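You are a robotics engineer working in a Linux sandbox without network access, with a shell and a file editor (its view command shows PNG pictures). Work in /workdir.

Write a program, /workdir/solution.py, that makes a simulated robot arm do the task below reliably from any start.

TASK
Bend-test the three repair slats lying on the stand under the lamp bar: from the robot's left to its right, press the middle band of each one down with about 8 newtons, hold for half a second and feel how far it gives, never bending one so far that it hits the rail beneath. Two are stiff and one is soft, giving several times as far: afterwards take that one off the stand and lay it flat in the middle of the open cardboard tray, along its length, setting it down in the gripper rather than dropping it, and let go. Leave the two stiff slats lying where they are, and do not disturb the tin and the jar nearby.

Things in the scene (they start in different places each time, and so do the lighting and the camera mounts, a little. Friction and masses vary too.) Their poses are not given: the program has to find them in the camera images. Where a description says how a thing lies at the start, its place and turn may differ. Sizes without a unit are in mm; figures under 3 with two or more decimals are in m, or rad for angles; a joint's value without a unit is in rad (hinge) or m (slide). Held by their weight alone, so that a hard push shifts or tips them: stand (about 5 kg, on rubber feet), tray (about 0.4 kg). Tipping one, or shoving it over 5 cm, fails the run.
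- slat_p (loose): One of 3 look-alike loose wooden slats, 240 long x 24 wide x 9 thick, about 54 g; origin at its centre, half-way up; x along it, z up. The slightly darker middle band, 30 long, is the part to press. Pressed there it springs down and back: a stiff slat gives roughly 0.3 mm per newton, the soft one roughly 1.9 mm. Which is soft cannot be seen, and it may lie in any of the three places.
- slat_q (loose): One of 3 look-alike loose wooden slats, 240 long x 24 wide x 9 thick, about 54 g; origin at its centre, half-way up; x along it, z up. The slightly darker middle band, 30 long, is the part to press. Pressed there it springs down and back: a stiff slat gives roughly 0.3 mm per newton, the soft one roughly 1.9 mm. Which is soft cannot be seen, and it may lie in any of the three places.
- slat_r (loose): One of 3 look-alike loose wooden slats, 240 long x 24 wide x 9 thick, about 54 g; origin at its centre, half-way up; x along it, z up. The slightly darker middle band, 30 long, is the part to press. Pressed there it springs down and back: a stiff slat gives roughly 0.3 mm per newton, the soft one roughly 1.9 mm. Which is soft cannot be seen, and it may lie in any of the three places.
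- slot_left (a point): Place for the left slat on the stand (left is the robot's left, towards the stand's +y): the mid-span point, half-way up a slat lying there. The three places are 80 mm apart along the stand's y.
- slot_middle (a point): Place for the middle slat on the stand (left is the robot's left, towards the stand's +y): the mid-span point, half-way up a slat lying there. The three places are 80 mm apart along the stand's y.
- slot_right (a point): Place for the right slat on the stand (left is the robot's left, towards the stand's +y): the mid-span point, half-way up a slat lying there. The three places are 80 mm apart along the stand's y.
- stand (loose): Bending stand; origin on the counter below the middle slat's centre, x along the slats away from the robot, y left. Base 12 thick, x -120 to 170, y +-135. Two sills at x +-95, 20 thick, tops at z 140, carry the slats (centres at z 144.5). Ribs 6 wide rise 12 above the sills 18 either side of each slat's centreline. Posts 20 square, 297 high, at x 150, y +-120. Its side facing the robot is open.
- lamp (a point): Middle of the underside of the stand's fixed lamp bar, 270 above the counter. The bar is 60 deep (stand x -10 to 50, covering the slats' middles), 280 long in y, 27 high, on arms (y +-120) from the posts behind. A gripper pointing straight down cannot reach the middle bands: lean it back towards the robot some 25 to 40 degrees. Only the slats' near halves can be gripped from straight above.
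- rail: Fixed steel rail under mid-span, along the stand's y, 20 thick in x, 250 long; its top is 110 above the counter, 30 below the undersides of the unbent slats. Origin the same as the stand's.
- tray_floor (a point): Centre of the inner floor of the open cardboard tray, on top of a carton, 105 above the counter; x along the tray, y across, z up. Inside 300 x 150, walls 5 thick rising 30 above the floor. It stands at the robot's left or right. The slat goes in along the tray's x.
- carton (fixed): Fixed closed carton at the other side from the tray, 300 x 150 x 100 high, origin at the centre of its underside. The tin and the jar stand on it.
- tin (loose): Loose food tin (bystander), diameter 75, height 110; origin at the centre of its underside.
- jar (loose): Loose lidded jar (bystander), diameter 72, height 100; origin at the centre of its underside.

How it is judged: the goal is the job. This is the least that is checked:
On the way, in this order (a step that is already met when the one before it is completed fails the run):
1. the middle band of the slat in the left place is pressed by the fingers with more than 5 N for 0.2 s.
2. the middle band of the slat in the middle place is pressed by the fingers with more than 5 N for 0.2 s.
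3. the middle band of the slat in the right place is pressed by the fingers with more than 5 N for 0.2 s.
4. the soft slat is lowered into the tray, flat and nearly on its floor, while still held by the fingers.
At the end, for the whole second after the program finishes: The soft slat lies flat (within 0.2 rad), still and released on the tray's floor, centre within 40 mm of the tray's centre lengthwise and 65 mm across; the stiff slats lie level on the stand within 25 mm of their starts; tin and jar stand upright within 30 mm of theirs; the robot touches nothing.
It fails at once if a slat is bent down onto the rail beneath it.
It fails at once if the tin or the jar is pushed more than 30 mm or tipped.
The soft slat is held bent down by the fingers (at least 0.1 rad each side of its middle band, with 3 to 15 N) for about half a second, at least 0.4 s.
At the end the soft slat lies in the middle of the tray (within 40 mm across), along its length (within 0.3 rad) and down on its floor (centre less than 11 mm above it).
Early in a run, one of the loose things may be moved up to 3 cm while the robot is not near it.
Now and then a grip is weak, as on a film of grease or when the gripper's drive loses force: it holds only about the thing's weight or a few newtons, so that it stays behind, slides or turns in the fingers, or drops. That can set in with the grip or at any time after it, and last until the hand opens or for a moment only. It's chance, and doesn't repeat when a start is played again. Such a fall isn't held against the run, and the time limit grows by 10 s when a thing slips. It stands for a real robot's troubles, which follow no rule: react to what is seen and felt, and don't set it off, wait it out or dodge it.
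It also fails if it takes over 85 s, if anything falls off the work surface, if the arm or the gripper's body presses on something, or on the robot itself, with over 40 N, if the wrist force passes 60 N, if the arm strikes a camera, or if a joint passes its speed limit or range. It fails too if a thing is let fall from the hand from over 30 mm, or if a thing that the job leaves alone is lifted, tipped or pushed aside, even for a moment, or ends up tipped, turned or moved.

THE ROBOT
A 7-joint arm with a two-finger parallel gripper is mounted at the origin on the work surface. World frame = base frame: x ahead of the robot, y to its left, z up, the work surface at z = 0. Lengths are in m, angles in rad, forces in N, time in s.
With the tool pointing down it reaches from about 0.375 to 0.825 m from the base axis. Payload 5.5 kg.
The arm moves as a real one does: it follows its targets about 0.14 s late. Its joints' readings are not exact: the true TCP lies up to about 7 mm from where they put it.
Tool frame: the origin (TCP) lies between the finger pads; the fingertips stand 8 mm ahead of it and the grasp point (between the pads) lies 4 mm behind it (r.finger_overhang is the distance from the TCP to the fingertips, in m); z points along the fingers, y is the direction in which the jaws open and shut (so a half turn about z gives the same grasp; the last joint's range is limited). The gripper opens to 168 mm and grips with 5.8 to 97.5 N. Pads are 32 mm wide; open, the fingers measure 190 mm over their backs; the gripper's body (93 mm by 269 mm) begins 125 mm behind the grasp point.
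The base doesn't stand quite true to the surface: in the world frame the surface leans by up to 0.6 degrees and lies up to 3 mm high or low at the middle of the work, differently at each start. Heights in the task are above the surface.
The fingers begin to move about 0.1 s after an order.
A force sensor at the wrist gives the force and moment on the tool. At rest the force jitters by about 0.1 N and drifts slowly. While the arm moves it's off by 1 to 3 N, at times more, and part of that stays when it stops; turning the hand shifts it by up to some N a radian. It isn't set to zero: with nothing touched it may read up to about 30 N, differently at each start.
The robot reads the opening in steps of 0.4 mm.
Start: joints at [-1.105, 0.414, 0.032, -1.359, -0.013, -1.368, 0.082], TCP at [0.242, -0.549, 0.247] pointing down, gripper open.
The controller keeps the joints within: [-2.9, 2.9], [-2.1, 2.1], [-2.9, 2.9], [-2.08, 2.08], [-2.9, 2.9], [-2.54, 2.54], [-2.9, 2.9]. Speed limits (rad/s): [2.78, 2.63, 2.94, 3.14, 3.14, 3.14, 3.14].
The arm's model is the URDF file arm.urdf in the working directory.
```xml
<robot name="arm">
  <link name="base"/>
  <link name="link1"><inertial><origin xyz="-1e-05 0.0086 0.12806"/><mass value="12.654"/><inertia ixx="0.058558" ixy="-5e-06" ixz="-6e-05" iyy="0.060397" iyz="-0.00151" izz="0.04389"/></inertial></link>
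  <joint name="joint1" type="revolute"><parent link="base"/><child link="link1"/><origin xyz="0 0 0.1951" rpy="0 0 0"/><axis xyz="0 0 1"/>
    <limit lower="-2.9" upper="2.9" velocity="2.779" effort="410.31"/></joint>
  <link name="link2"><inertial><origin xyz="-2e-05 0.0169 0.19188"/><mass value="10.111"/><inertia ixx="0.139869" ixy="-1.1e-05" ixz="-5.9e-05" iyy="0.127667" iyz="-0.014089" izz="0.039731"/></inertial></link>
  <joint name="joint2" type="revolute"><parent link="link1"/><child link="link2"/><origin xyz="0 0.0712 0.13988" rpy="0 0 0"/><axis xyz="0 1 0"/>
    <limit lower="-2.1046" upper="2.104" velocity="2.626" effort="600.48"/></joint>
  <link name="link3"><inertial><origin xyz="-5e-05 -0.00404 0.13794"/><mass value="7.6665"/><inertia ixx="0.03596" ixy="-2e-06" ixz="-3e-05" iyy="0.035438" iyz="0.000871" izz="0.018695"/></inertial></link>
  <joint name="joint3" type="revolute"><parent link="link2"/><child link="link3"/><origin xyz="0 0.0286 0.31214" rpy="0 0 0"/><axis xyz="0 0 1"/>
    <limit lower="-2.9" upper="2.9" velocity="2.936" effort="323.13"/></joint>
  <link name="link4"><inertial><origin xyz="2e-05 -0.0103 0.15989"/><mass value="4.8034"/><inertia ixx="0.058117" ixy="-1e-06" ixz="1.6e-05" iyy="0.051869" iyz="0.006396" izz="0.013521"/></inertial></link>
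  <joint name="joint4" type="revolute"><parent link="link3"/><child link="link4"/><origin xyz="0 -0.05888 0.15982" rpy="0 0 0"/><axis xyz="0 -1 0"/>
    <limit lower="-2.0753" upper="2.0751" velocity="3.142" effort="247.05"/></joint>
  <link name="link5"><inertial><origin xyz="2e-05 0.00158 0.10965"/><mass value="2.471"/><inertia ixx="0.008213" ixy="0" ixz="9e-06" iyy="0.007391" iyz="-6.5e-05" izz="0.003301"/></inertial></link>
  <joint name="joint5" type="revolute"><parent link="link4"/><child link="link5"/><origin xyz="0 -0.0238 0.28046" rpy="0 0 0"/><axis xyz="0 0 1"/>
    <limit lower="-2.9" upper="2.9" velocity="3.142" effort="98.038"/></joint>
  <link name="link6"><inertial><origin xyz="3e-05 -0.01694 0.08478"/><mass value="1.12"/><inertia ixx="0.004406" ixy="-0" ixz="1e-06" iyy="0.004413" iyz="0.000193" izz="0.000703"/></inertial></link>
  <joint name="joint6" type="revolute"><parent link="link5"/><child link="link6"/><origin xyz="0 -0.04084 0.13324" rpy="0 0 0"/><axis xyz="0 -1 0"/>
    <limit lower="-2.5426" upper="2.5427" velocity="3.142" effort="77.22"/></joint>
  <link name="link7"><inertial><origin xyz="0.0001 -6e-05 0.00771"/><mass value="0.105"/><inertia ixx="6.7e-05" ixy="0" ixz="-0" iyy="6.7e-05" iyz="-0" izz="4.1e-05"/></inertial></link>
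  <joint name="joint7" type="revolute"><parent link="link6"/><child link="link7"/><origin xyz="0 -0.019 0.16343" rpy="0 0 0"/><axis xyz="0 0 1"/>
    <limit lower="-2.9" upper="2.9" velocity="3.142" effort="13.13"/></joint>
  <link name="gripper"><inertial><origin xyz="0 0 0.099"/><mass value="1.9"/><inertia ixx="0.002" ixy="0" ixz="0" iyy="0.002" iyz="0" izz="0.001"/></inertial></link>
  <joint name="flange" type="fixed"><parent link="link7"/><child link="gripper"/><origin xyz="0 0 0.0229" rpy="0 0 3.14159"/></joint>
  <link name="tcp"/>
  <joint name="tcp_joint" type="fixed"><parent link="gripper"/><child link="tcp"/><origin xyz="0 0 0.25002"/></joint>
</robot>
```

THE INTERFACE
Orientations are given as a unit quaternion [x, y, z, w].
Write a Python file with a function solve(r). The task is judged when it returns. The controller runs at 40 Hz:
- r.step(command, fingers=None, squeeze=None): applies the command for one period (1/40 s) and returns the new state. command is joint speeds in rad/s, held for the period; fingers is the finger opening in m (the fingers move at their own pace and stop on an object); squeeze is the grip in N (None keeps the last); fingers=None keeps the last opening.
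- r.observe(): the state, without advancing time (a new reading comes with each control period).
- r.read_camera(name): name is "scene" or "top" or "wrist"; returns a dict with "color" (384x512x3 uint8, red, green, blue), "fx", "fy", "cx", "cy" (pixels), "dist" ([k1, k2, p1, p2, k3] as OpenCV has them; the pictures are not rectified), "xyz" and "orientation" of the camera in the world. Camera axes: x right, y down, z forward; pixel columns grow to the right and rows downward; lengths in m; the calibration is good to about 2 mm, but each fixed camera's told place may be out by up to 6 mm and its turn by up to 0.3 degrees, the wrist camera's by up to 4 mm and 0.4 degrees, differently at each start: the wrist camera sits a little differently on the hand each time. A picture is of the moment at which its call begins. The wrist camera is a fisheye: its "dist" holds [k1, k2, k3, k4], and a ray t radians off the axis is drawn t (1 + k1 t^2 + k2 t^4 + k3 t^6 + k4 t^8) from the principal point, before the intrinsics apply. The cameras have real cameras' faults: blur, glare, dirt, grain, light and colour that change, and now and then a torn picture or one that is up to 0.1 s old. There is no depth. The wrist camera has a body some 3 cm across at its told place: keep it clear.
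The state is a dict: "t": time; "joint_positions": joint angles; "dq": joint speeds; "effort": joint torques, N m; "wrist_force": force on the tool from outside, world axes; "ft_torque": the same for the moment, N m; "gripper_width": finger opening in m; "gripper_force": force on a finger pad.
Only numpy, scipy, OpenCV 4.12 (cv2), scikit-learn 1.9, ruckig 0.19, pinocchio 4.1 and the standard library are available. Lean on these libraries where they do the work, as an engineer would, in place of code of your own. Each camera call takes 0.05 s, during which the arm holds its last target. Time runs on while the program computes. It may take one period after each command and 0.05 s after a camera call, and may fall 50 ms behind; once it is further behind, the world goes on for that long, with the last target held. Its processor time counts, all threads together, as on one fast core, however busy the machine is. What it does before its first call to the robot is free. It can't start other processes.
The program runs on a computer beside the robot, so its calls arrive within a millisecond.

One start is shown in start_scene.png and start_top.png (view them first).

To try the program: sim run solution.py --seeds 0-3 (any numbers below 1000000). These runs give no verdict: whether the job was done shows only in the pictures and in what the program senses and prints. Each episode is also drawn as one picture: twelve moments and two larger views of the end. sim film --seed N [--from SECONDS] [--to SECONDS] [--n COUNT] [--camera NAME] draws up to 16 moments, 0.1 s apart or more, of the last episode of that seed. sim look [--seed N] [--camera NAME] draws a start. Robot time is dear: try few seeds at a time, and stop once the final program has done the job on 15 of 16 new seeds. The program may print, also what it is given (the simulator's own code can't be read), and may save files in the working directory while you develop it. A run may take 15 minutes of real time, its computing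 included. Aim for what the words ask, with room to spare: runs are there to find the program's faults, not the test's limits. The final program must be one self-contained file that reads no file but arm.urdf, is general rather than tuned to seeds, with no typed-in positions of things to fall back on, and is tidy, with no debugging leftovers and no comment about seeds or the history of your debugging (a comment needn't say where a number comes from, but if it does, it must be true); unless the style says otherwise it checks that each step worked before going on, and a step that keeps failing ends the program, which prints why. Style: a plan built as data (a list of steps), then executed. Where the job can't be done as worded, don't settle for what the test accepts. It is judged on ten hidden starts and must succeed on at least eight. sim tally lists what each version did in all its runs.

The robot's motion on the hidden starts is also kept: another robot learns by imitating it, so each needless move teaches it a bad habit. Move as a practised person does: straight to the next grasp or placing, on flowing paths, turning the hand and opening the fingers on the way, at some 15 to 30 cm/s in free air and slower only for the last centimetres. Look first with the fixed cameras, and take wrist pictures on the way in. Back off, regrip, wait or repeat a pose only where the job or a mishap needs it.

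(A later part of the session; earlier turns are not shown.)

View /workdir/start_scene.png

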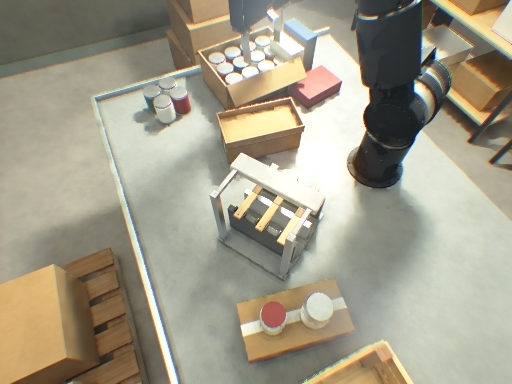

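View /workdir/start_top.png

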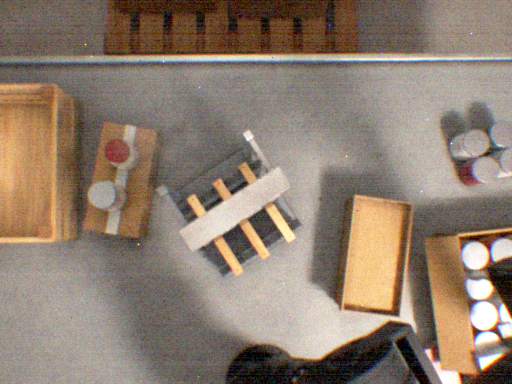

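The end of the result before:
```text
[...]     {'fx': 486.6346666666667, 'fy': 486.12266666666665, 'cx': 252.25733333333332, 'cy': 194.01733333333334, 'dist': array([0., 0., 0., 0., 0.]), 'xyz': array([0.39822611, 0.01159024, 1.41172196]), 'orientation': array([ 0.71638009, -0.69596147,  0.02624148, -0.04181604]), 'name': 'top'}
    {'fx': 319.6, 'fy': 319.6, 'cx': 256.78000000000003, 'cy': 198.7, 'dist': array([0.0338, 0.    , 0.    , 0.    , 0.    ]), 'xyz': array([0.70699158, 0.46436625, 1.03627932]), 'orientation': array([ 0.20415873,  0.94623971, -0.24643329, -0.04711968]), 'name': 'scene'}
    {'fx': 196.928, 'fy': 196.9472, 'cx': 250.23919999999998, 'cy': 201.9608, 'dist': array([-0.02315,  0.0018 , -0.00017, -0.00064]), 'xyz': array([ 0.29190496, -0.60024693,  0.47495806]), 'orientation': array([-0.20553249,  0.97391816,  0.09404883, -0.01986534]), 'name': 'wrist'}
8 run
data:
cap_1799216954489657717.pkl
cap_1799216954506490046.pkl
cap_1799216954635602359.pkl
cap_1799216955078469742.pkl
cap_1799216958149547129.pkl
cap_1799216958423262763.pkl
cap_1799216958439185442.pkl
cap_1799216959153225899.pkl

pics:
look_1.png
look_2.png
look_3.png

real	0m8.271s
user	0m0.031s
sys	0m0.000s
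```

```bash
cd /workdir/data; i=0; for n in 5078469742 4635602359 4506490046 4489657717 8439185442 8149547129 8423262763 9153225899; do mv cap_179921695$n.pkl start$i.pkl; i=$((i+1)); done; cd ..; python3 -c "
import pickle,cv2,numpy as np
D=[pickle.load(open(f'data/start{i}.pkl','rb')) for i in range(8)]
def mos(k,idx):
    ims=[D[i]['pics'][k]['color'][...,::-1] for i in idx]
    return np.vstack([np.hstack(ims[j:j+3]) for j in range(0,len(ims),3)])
cv2.imwrite('pics/m_top.png',mos(0,[0,1,2,3,4,5,6,7,7]))
cv2.imwrite('pics/m_scene.png',mos(1,[0,1,2,3,4,5,6,7,7]))
cv2.imwrite('pics/m_wrist.png',mos(2,[0,1,2,3,4,5]))
import pinocchio
"
```

View /workdir/pics/m_top.png

View /workdir/pics/m_scene.png

View /workdir/pics/m_wrist.png

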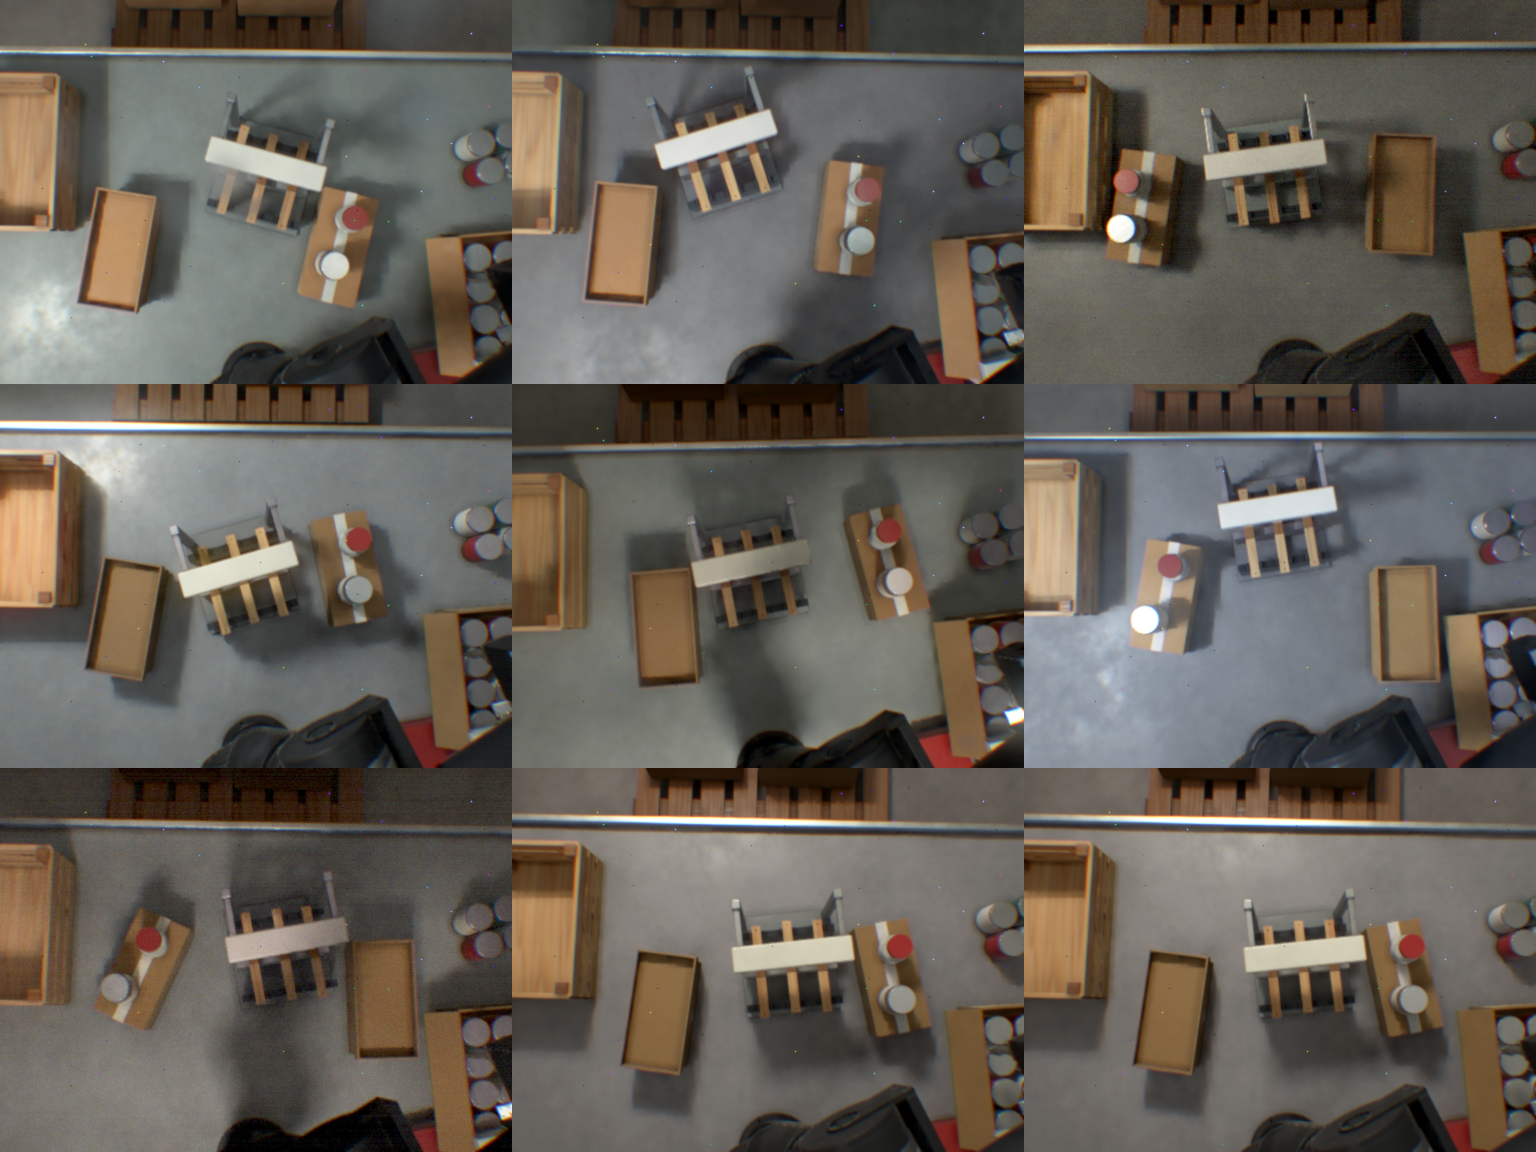

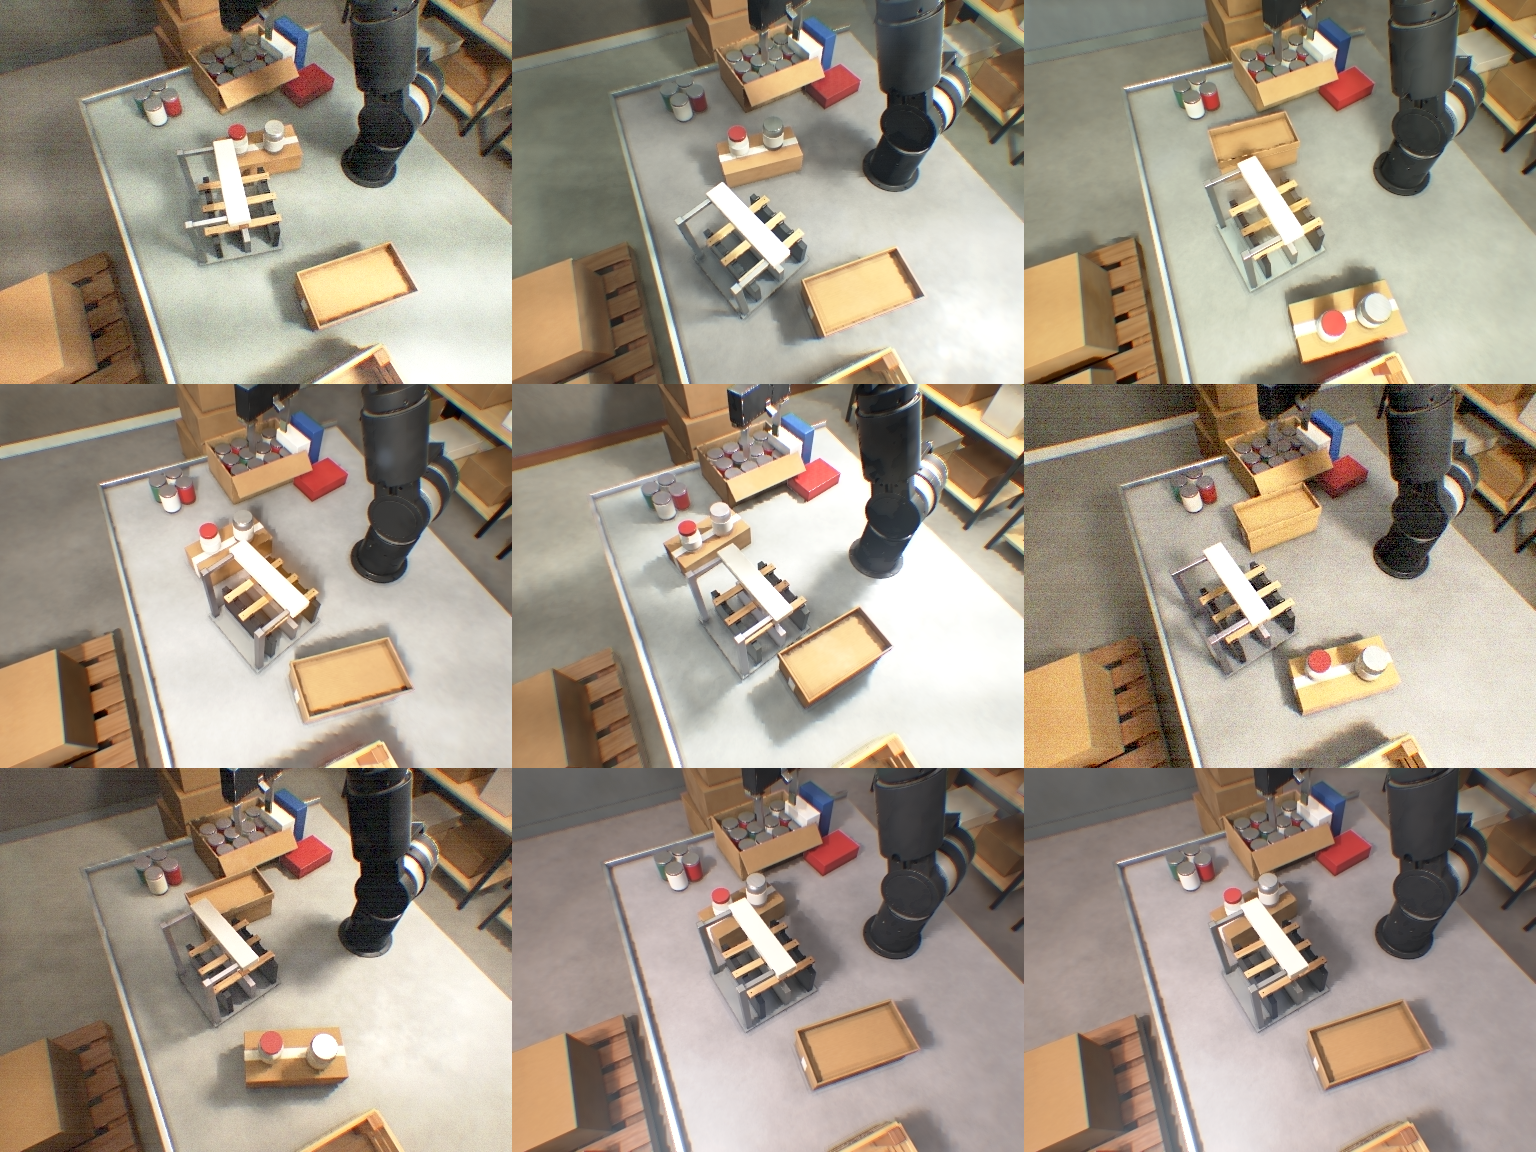

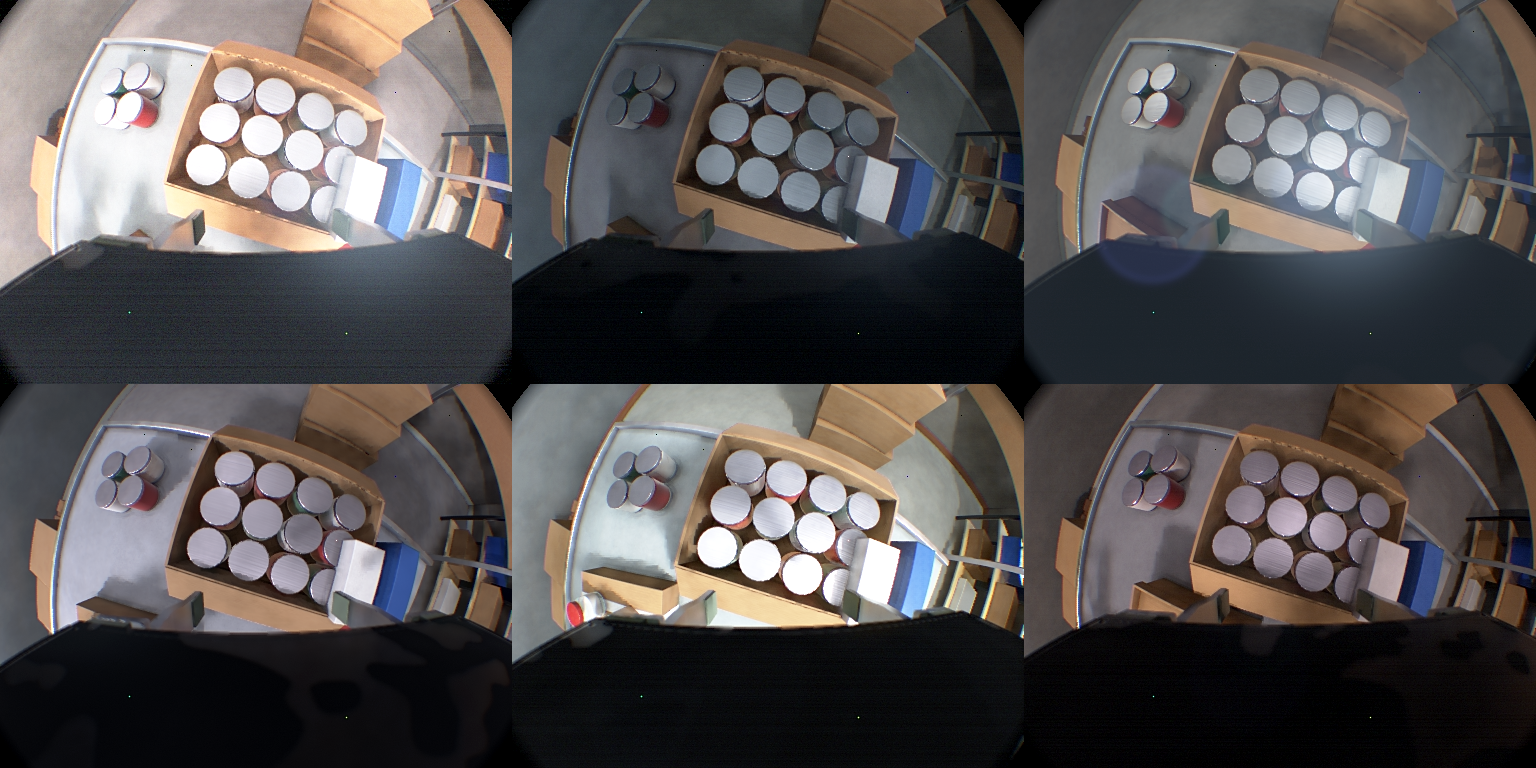

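```bash
cd /workdir; cat > dev/geo.py <<'E'
import pickle,cv2,numpy as np,pinocchio as pin
from scipy.spatial.transform import Rotation as Ro
np.set_printoptions(precision=4,suppress=True)
m=pin.buildModelFromUrdf('arm.urdf');d=m.createData();f=m.getFrameId('tcp')
D=[pickle.load(open(f'data/start{i}.pkl','rb')) for i in range(8)]
q=D[0]['state']['joint_positions'];pin.framesForwardKinematics(m,d,q);T=d.oMf[f].homogeneous;print(T)
p=D[0]['pics'][2];C=np.eye(4);C[:3,:3]=Ro.from_quat(p['orientation']).as_matrix();C[:3,3]=p['xyz']
print(np.linalg.inv(T)@C)
def bp(p,u,v,z):
    R=Ro.from_quat(p['orientation']).as_matrix();r=R@[(u-p['cx'])/p['fx'],(v-p['cy'])/p['fy'],1]
    return p['xyz']+r*(z-p['xyz'][2])/r[2]
L={0:((207,149),(325,179)),1:((657-512,157),(775-512,122)),2:((1204-1024,168),(1326-1024,152)),3:((180,585-384),(297,553-384)),4:((692-512,574-384),(809-512,552-384)),5:((1219-1024,516-384),(1336-1024,498-384)),6:((226,949-768),(347,930-768)),7:((732-512,959-768),(853-512,949-768))}
for i,(a,b) in L.items():
    A=bp(D[i]['pics'][0],*a,.297);B=bp(D[i]['pics'][0],*b,.297);y=(A-B);n=np.linalg.norm(y);y/=n;x=np.array([y[1],-y[0],0]);c=(A+B)/2-.02*x
    print(i,c,n,np.degrees(np.arctan2(x[1],x[0])),np.hypot(*c[:2]),np.degrees(np.arctan2(c[1],c[0])))
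for i,uv in {0:(118,250),1:(110,245),2:(378,194),3:(126,234),4:(154,243),5:(380,239),6:(384,231),7:(149,243)}.items(): print(i,bp(D[i]['pics'][0],*uv,.135))
im=np.vstack([cv2.resize(D[i]['pics'][2]['color'][180:280,130:400,::-1],None,fx=4,fy=4,interpolation=cv2.INTER_CUBIC) for i in (0,3,4)])
cv2.imwrite('pics/z.png',im)
E
python3 dev/geo.py
```

View /workdir/pics/z.png

```text
[[ 0.404  -0.9148 -0.0004  0.2423]
 [-0.9148 -0.404   0.0009 -0.5486]
 [-0.0009 -0.     -1.      0.246 ]
 [ 0.      0.      0.      1.    ]]
[[ 0.0001 -0.9817 -0.1904  0.067 ]
 [ 1.      0.0001  0.0001 -0.0245]
 [-0.0001 -0.1904  0.9817 -0.229 ]
 [ 0.      0.      0.      1.    ]]
0 [ 0.5582 -0.0029  0.297 ] 0.28391911237619694 -13.803796760508646 0.5581954616219981 -0.29553339015031854
1 [0.6151 0.1256 0.297 ] 0.28165198930223195 17.82430304863085 0.6277560197152086 11.537805414124657
2 [0.5563 0.0686 0.297 ] 0.28246482236919696 7.379366214507786 0.5605449154632078 7.030988891641098
3 [0.4898 0.0436 0.297 ] 0.2839293063710964 16.177935063379902 0.4917828191529225 5.091842125607613
4 [0.5401 0.0435 0.297 ] 0.2783343246028132 9.143651957774233 0.5418741863748419 4.599475012159424
5 [0.6491 0.0065 0.297 ] 0.27977338975416777 8.426614406362088 0.6491820272672876 0.5705021293605577
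6 [ 0.5545 -0.0656  0.297 ] 0.2815107201080491 10.12374084561776 0.5583835408520418 -6.748677458291211
7 [ 0.506  -0.0287  0.297 ] 0.2794054690412293 6.3419584267298195 0.5068276838039547 -3.243241569708692
0 [0.3673 0.3766 0.135 ]
1 [0.3841 0.381  0.135 ]
2 [ 0.51   -0.2755  0.135 ]
3 [0.3846 0.3531 0.135 ]
4 [0.412  0.2791 0.135 ]
5 [ 0.3893 -0.3242  0.135 ]
6 [ 0.4445 -0.3307  0.135 ]
7 [0.3845 0.3085 0.135 ]
```

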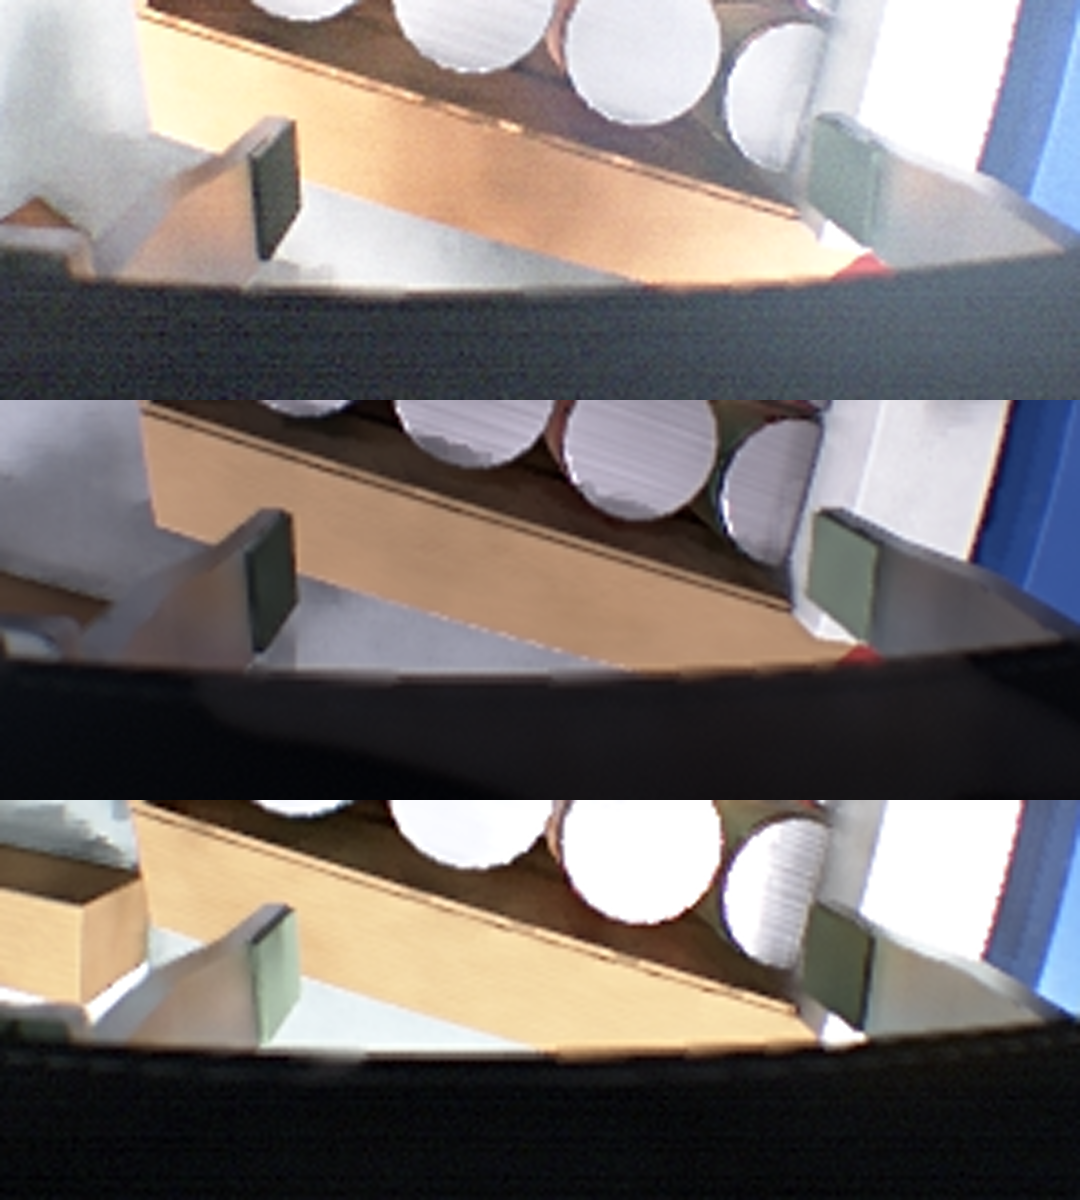

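```bash
cd /workdir; cat > dev/reach.py <<'E'
import numpy as np,pinocchio as pin
from scipy.spatial.transform import Rotation as Ro
from scipy.optimize import minimize
np.set_printoptions(precision=2,suppress=True,linewidth=200)
m=pin.buildModelFromUrdf('arm.urdf');d=m.createData();f=m.getFrameId('tcp')
lim=np.array([2.9,2.1,2.9,2.08,2.9,2.54,2.9])
q0=np.array([-1.105, 0.414, 0.032, -1.359, -0.013, -1.368, 0.082])
def pose(sx,sy,yaw,y,th,ph=0):
    S=Ro.from_euler('z',yaw).as_matrix()
    z=np.array([np.sin(th),0,-np.cos(th)]);x=np.array([np.cos(th),0,np.sin(th)])
    R=Ro.from_euler('x',ph).as_matrix()@np.c_[x,np.cross(z,x),z]
    p=np.array([-0.003,y,.140])+R@[.016,0,-.008]
    return S@R,S@p+[sx,sy,0]
def err(q,R,p):
    pin.framesForwardKinematics(m,d,q);T=d.oMf[f];return np.r_[T.translation-p,.3*pin.log3(T.rotation@R.T)]
def best(R,p,n=30):
    rng=np.random.default_rng(0);out=[]
    for k in range(n):
        q=np.array([0,.3,0,-1.9,0,-.8,0])+rng.normal(size=7)*[1,.5,1,.1,1,.5,1]
        s=minimize(lambda x:-x[7],np.r_[q,0],method='SLSQP',constraints=[{'type':'eq','fun':lambda x:err(x[:7],R,p)},{'type':'ineq','fun':lambda x:np.r_[lim-x[:7]-x[7],lim+x[:7]-x[7]]}],options={'maxiter':100})
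        if s.success and not any(np.abs(s.x-o).max()<.2 for o in out): out.append(s.x)
    return sorted(out,key=lambda x:-x[7])
if __name__=='__main__':
  for sx in (.44,.5,.56,.62):
    for th in (30,36):
        print(sx,th)
        for o in best(*pose(sx,0,0,0,np.radians(th)))[:6]:
            pin.framesForwardKinematics(m,d,o[:7]);print('   ',o,'elbow',d.oMi[4].translation)
E
python3 dev/reach.py
```

```text
0.44 30
    [ 1.92 -0.7  -1.17 -2.15  2.    1.11 -1.97 -0.07] elbow [ 0.04 -0.35  0.66]
    [ 1.16  0.9  -1.6  -2.15  1.47 -0.97 -1.14 -0.07] elbow [0.04 0.35 0.67]
    [ 1.01  0.03 -1.12 -2.32 -2.86  0.29  2.79 -0.24] elbow [-0.08  0.01  0.81]
    [ 0.55 -0.06 -0.74 -2.36 -2.95  0.31  2.78 -0.28] elbow [-0.09  0.01  0.8 ]
    [-2.78 -1.91  0.2  -2.36  1.8  -2.82 -1.16 -0.28] elbow [0.43 0.12 0.19]
    [ 1.35 -0.12 -0.96 -2.41 -0.77 -0.4   1.03 -0.33] elbow [-0.09 -0.09  0.8 ]
0.44 36
    [ 1.29  0.76 -1.57 -2.26  1.57 -0.75 -1.23 -0.18] elbow [-0.02  0.3   0.72]
    [ 1.85  0.03 -1.68 -2.33  2.78  0.21 -2.63 -0.25] elbow [-0.09 -0.07  0.81]
    [ 1.49  0.03 -1.45 -2.37 -3.15  0.14  3.19 -0.29] elbow [-0.1  -0.04  0.81]
    [ 2.81  0.15 -2.35 -2.4   2.57  0.33 -2.16 -0.32] elbow [-0.07 -0.12  0.81]
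    [-2.86 -1.9   0.09 -2.45  1.86 -2.91 -1.11 -0.37] elbow [0.44 0.09 0.19]
    [ 1.57 -0.38 -1.02 -2.55 -1.33 -0.62  1.58 -0.47] elbow [-0.07 -0.22  0.75]
0.5 30
    [ 1.03  0.95 -1.53 -2.03  1.5  -1.   -1.11  0.05] elbow [0.1  0.35 0.66]
    [-2.74 -1.98  0.22 -2.28  2.16 -2.74 -0.76 -0.2 ] elbow [0.42 0.13 0.16]
    [ 0.74  0.18 -0.92 -2.28 -2.37  0.3   2.32 -0.2 ] elbow [-0.02  0.07  0.81]
    [ 2.03 -0.47 -1.34 -2.31 -1.16 -0.83  1.4  -0.23] elbow [ 0.04 -0.27  0.73]
    [ 0.04 -0.01 -0.28 -2.36 -2.74  0.3  -3.73 -0.83] elbow [-0.02  0.04  0.81]
    [ 0.19  0.03 -0.42 -2.33  3.57  0.3  -3.74 -0.84] elbow [-0.02  0.04  0.81]
0.5 36
    [ 2.01 -0.65 -1.3  -2.13  1.86  1.   -1.88 -0.05] elbow [ 0.06 -0.34  0.68]
    [ 1.12  0.8  -1.47 -2.14  1.58 -0.78 -1.22 -0.06] elbow [0.05 0.31 0.71]
    [ 1.17  0.2  -0.95 -2.32 -0.   -0.09  0.28 -0.24] elbow [-0.04  0.07  0.81]
    [-2.81 -2.    0.09 -2.38  2.33 -2.81 -0.59 -0.3 ] elbow [0.42 0.1  0.14]
    [ 1.19  0.5  -1.26 -2.43 -1.26  0.42  1.49 -0.35] elbow [-0.01  0.19  0.78]
    [ 1.97 -0.51 -1.28 -2.43 -1.4  -0.82  1.61 -0.35] elbow [ 0.03 -0.29  0.72]
0.56 30
    [ 0.93  0.89  1.33  1.89 -1.82 -1.29 -1.11  0.19] elbow [0.17 0.37 0.59]
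    [ 0.92  1.02 -1.5  -1.9   1.53 -1.05 -1.07  0.18] elbow [0.15 0.35 0.63]
    [-2.74 -2.02  0.24 -2.18  2.39 -2.64 -0.53 -0.1 ] elbow [0.41 0.13 0.14]
    [ 0.75  0.39 -0.97 -2.18 -2.01  0.4   2.05 -0.1 ] elbow [0.05 0.14 0.79]
    [ 2.19 -0.76 -1.34 -2.18 -1.31 -1.14  1.4  -0.1 ] elbow [ 0.14 -0.35  0.64]
    [-3.15 -0.06 -2.49 -2.33 -0.84 -0.46  1.34 -0.25] elbow [ 0.06 -0.15  0.8 ]
0.56 36
    [ 2.16 -0.8  -1.35 -2.01  1.76  1.14 -1.92  0.07] elbow [ 0.14 -0.36  0.62]
    [ 0.98  0.9  -1.43 -2.01  1.61 -0.86 -1.2   0.07] elbow [0.11 0.33 0.67]
    [-2.79 -2.06  0.13 -2.29  2.54 -2.67 -0.39 -0.21] elbow [0.41 0.1  0.12]
    [ 2.14 -0.8  -1.3  -2.3  -1.49 -1.13  1.54 -0.22] elbow [ 0.13 -0.36  0.62]
    [ 1.01  0.79 -1.31 -2.3  -1.27  0.73  1.56 -0.22] elbow [0.09 0.29 0.71]
    [-3.09 -2.11  0.18 -2.42 -0.29 -3.49 -3.55 -0.95] elbow [ 0.41 -0.02  0.1 ]
0.62 30
    [ 0.83  1.09 -1.48 -1.76  1.56 -1.09 -1.01  0.32] elbow [0.2  0.35 0.6 ]
    [ 2.3  -0.95 -1.34 -2.05 -1.43 -1.32  1.33  0.03] elbow [ 0.21 -0.37  0.56]
    [-2.74 -2.04  0.27 -2.06  2.52 -2.52 -0.41  0.02] elbow [0.41 0.13 0.14]
    [-1.49 -0.03  1.52 -2.3  -3.12  0.32 -3.12 -0.22] elbow [ 0.1  -0.04  0.81]
    [-1.52 -0.04  1.55 -2.31 -3.08  0.31  3.13 -0.23] elbow [ 0.1  -0.03  0.81]
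    [ 3.68 -0.12 -3.39 -2.13 -3.44  0.41  3.68 -0.78] elbow [ 0.12 -0.11  0.81]
0.62 36
    [ 0.88  1.   -1.42 -1.87  1.64 -0.94 -1.15  0.21] elbow [0.16 0.34 0.64]
    [ 2.26 -1.   -1.3  -2.16 -1.58 -1.33  1.44 -0.08] elbow [ 0.21 -0.38  0.54]
    [ 0.9   0.97 -1.34 -2.16 -1.27  0.9   1.64 -0.08] elbow [0.15 0.33 0.65]
    [-2.86 -2.1   0.1  -2.18  2.76 -2.56 -0.18 -0.1 ] elbow [0.41 0.08 0.1 ]
    [-3.21 -2.11  0.05 -2.2   0.04  2.61 -3.21 -0.31] elbow [ 0.4  -0.07  0.09]
    [-3.09 -2.14  0.18 -2.26 -0.19 -3.66  2.85 -1.12] elbow [ 0.4  -0.02  0.09]
```

```bash
cd /workdir; mkdir -p looks; for s in $(seq 10 49); do sim look --seed $s --camera top >/dev/null; mv pics/look_$s*.png looks/top_$s.png; done; python3 -c "
import cv2,numpy as np
ims=[cv2.resize(cv2.imread(f'looks/top_{s}.png'),(320,240),interpolation=cv2.INTER_AREA) for s in range(10,50)]
cv2.imwrite('pics/m.png',np.vstack([np.hstack(ims[j:j+5]) for j in range(0,40,5)]))"
cat > dev/pose.py <<'E'
import pickle, numpy as np, pinocchio as pin
from scipy.spatial.transform import Rotation as Ro
m=pin.buildModelFromUrdf('arm.urdf');d=m.createData();f=m.getFrameId('tcp')
def ik(q,R,p):
    q=q.copy()
    for i in range(200):
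        pin.computeJointJacobians(m,d,q);pin.framesForwardKinematics(m,d,q);T=d.oMf[f]
        e=np.r_[p-T.translation,pin.log3(R@T.rotation.T)]
        J=pin.getFrameJacobian(m,d,f,pin.LOCAL_WORLD_ALIGNED)
        q+=.2*J.T@np.linalg.solve(J@J.T+1e-3*np.eye(6),e)
    return q
def solve(r):
    q=r.observe()['joint_positions'].copy(); log=[];pics=[]
    def go(q1,T,w):
        nonlocal q
        n=int(T*40);s=np.linspace(0,1,n+1);s=s**3*(10-15*s+6*s*s);P=q+np.outer(s,q1-q)
        for k in range(n): log.append((P[k+1],r.step((P[k+1]-P[k])*40,fingers=w)))
        for k in range(20): log.append((q1,r.step(np.zeros(7))))
        q=q1
        for nme in('scene','top','wrist'):
            p=r.read_camera(nme);p['state']=r.observe();pics.append(p)
    def Rz(a): return Ro.from_euler('z',a).as_matrix()@np.diag([1,-1,-1.])
    q1=q.copy();q1[0]=.3;q1=ik(q1,Rz(0),np.array([.58,.2,.5]));print(q1)
    go(q1,2.5,.1)
    q1=q1.copy();q1[6]-=1.2;go(q1,1.2,0.)
    q1=q1.copy();q1[6]+=1.57;go(q1,1.4,0.)
    pickle.dump((log,pics),open('data/pose.pkl','wb'))
E
sim run dev/pose.py --seeds 1; python3 -c "
import pickle,cv2,numpy as np
log,p=pickle.load(open('data/pose.pkl','rb'))
cv2.imwrite('pics/z.png',np.vstack([np.hstack([p[3*i+j]['color'][...,::-1] for i in range(3)]) for j in range(3)]))"
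```

View /workdir/pics/m.png

View /workdir/pics/z.png

```text
seed 1: ran (8.35 s)
  peaks (forces smoothed over 0.04 s; joint_speed as a share of its limit): {'wrist_N': 1.9, 'joint_speed': 0.65}
  printed:
    [ 0.33365596  0.51630354  0.18318668 -0.55940683 -0.1026575  -2.07087061
      0.44404355]
seed 1 drawn, picture: /workdir/pics/film_9_1.png
1 run
mv: cannot stat 'pics/look_10*.png': No such file or directory
mv: cannot stat 'pics/look_11*.png': No such file or directory
mv: cannot stat 'pics/look_12*.png': No such file or directory
mv: cannot stat 'pics/look_13*.png': No such file or directory
mv: cannot stat 'pics/look_14*.png': No such file or directory
mv: cannot stat 'pics/look_15*.png': No such file or directory
mv: cannot stat 'pics/look_16*.png': No such file or directory
mv: cannot stat 'pics/look_17*.png': No such file or directory
mv: cannot stat 'pics/look_18*.png': No such file or directory
mv: cannot stat 'pics/look_19*.png': No such file or directory
mv: cannot stat 'pics/look_20*.png': No such file or directory
mv: cannot stat 'pics/look_21*.png': No such file or directory
mv: cannot stat 'pics/look_22*.png': No such file or directory
mv: cannot stat 'pics/look_23*.png': No such file or directory
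mv: cannot stat 'pics/look_24*.png': No such file or directory
mv: cannot stat 'pics/look_25*.png': No such file or directory
mv: cannot stat 'pics/look_26*.png': No such file or directory
mv: cannot stat 'pics/look_27*.png': No such file or directory
mv: cannot stat 'pics/look_28*.png': No such file or directory
mv: cannot stat 'pics/look_29*.png': No such file or directory
mv: cannot stat 'pics/look_30*.png': No such file or directory
mv: cannot stat 'pics/look_31*.png': No such file or directory
mv: cannot stat 'pics/look_32*.png': No such file or directory
mv: cannot stat 'pics/look_33*.png': No such file or directory
mv: cannot stat 'pics/look_34*.png': No such file or directory
mv: cannot stat 'pics/look_35*.png': No such file or directory
mv: cannot stat 'pics/look_36*.png': No such file or directory
mv: cannot stat 'pics/look_37*.png': No such file or directory
mv: cannot stat 'pics/look_38*.png': No such file or directory
mv: cannot stat 'pics/look_39*.png': No such file or directory
mv: cannot stat 'pics/look_40*.png': No such file or directory
mv: cannot stat 'pics/look_41*.png': No such file or directory
mv: cannot stat 'pics/look_42*.png': No such file or directory
mv: cannot stat 'pics/look_43*.png': No such file or directory
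mv: cannot stat 'pics/look_44*.png': No such file or directory
mv: cannot stat 'pics/look_45*.png': No such file or directory
mv: cannot stat 'pics/look_46*.png': No such file or directory
mv: cannot stat 'pics/look_47*.png': No such file or directory
mv: cannot stat 'pics/look_48*.png': No such file or directory
mv: cannot stat 'pics/look_49*.png': No such file or directory
[ WARN:0@0.008] global loadsave.cpp:275 findDecoder imread_('looks/top_10.png'): can't open/read file: check file path/integrity
Traceback (most recent call last):
  File "<string>", line 3, in <module>
    ims=[cv2.resize(cv2.imread(f'looks/top_{s}.png'),(320,240),interpolation=cv2.INTER_AREA) for s in range(10,50)]
         ~~~~~~~~~~^^^^^^^^^^^^^^^^^^^^^^^^^^^^^^^^^^^^^^^^^^^^^^^^^^^^^^^^^^^^^^^^^^^^^^^^^
cv2.error: OpenCV(4.12.0) /io/opencv/modules/imgproc/src/resize.cpp:4208: error: (-215:Assertion failed) !ssize.empty() in function 'resize'
```

```text
The path /workdir/pics/m.png does not exist. Please provide a valid path.
```

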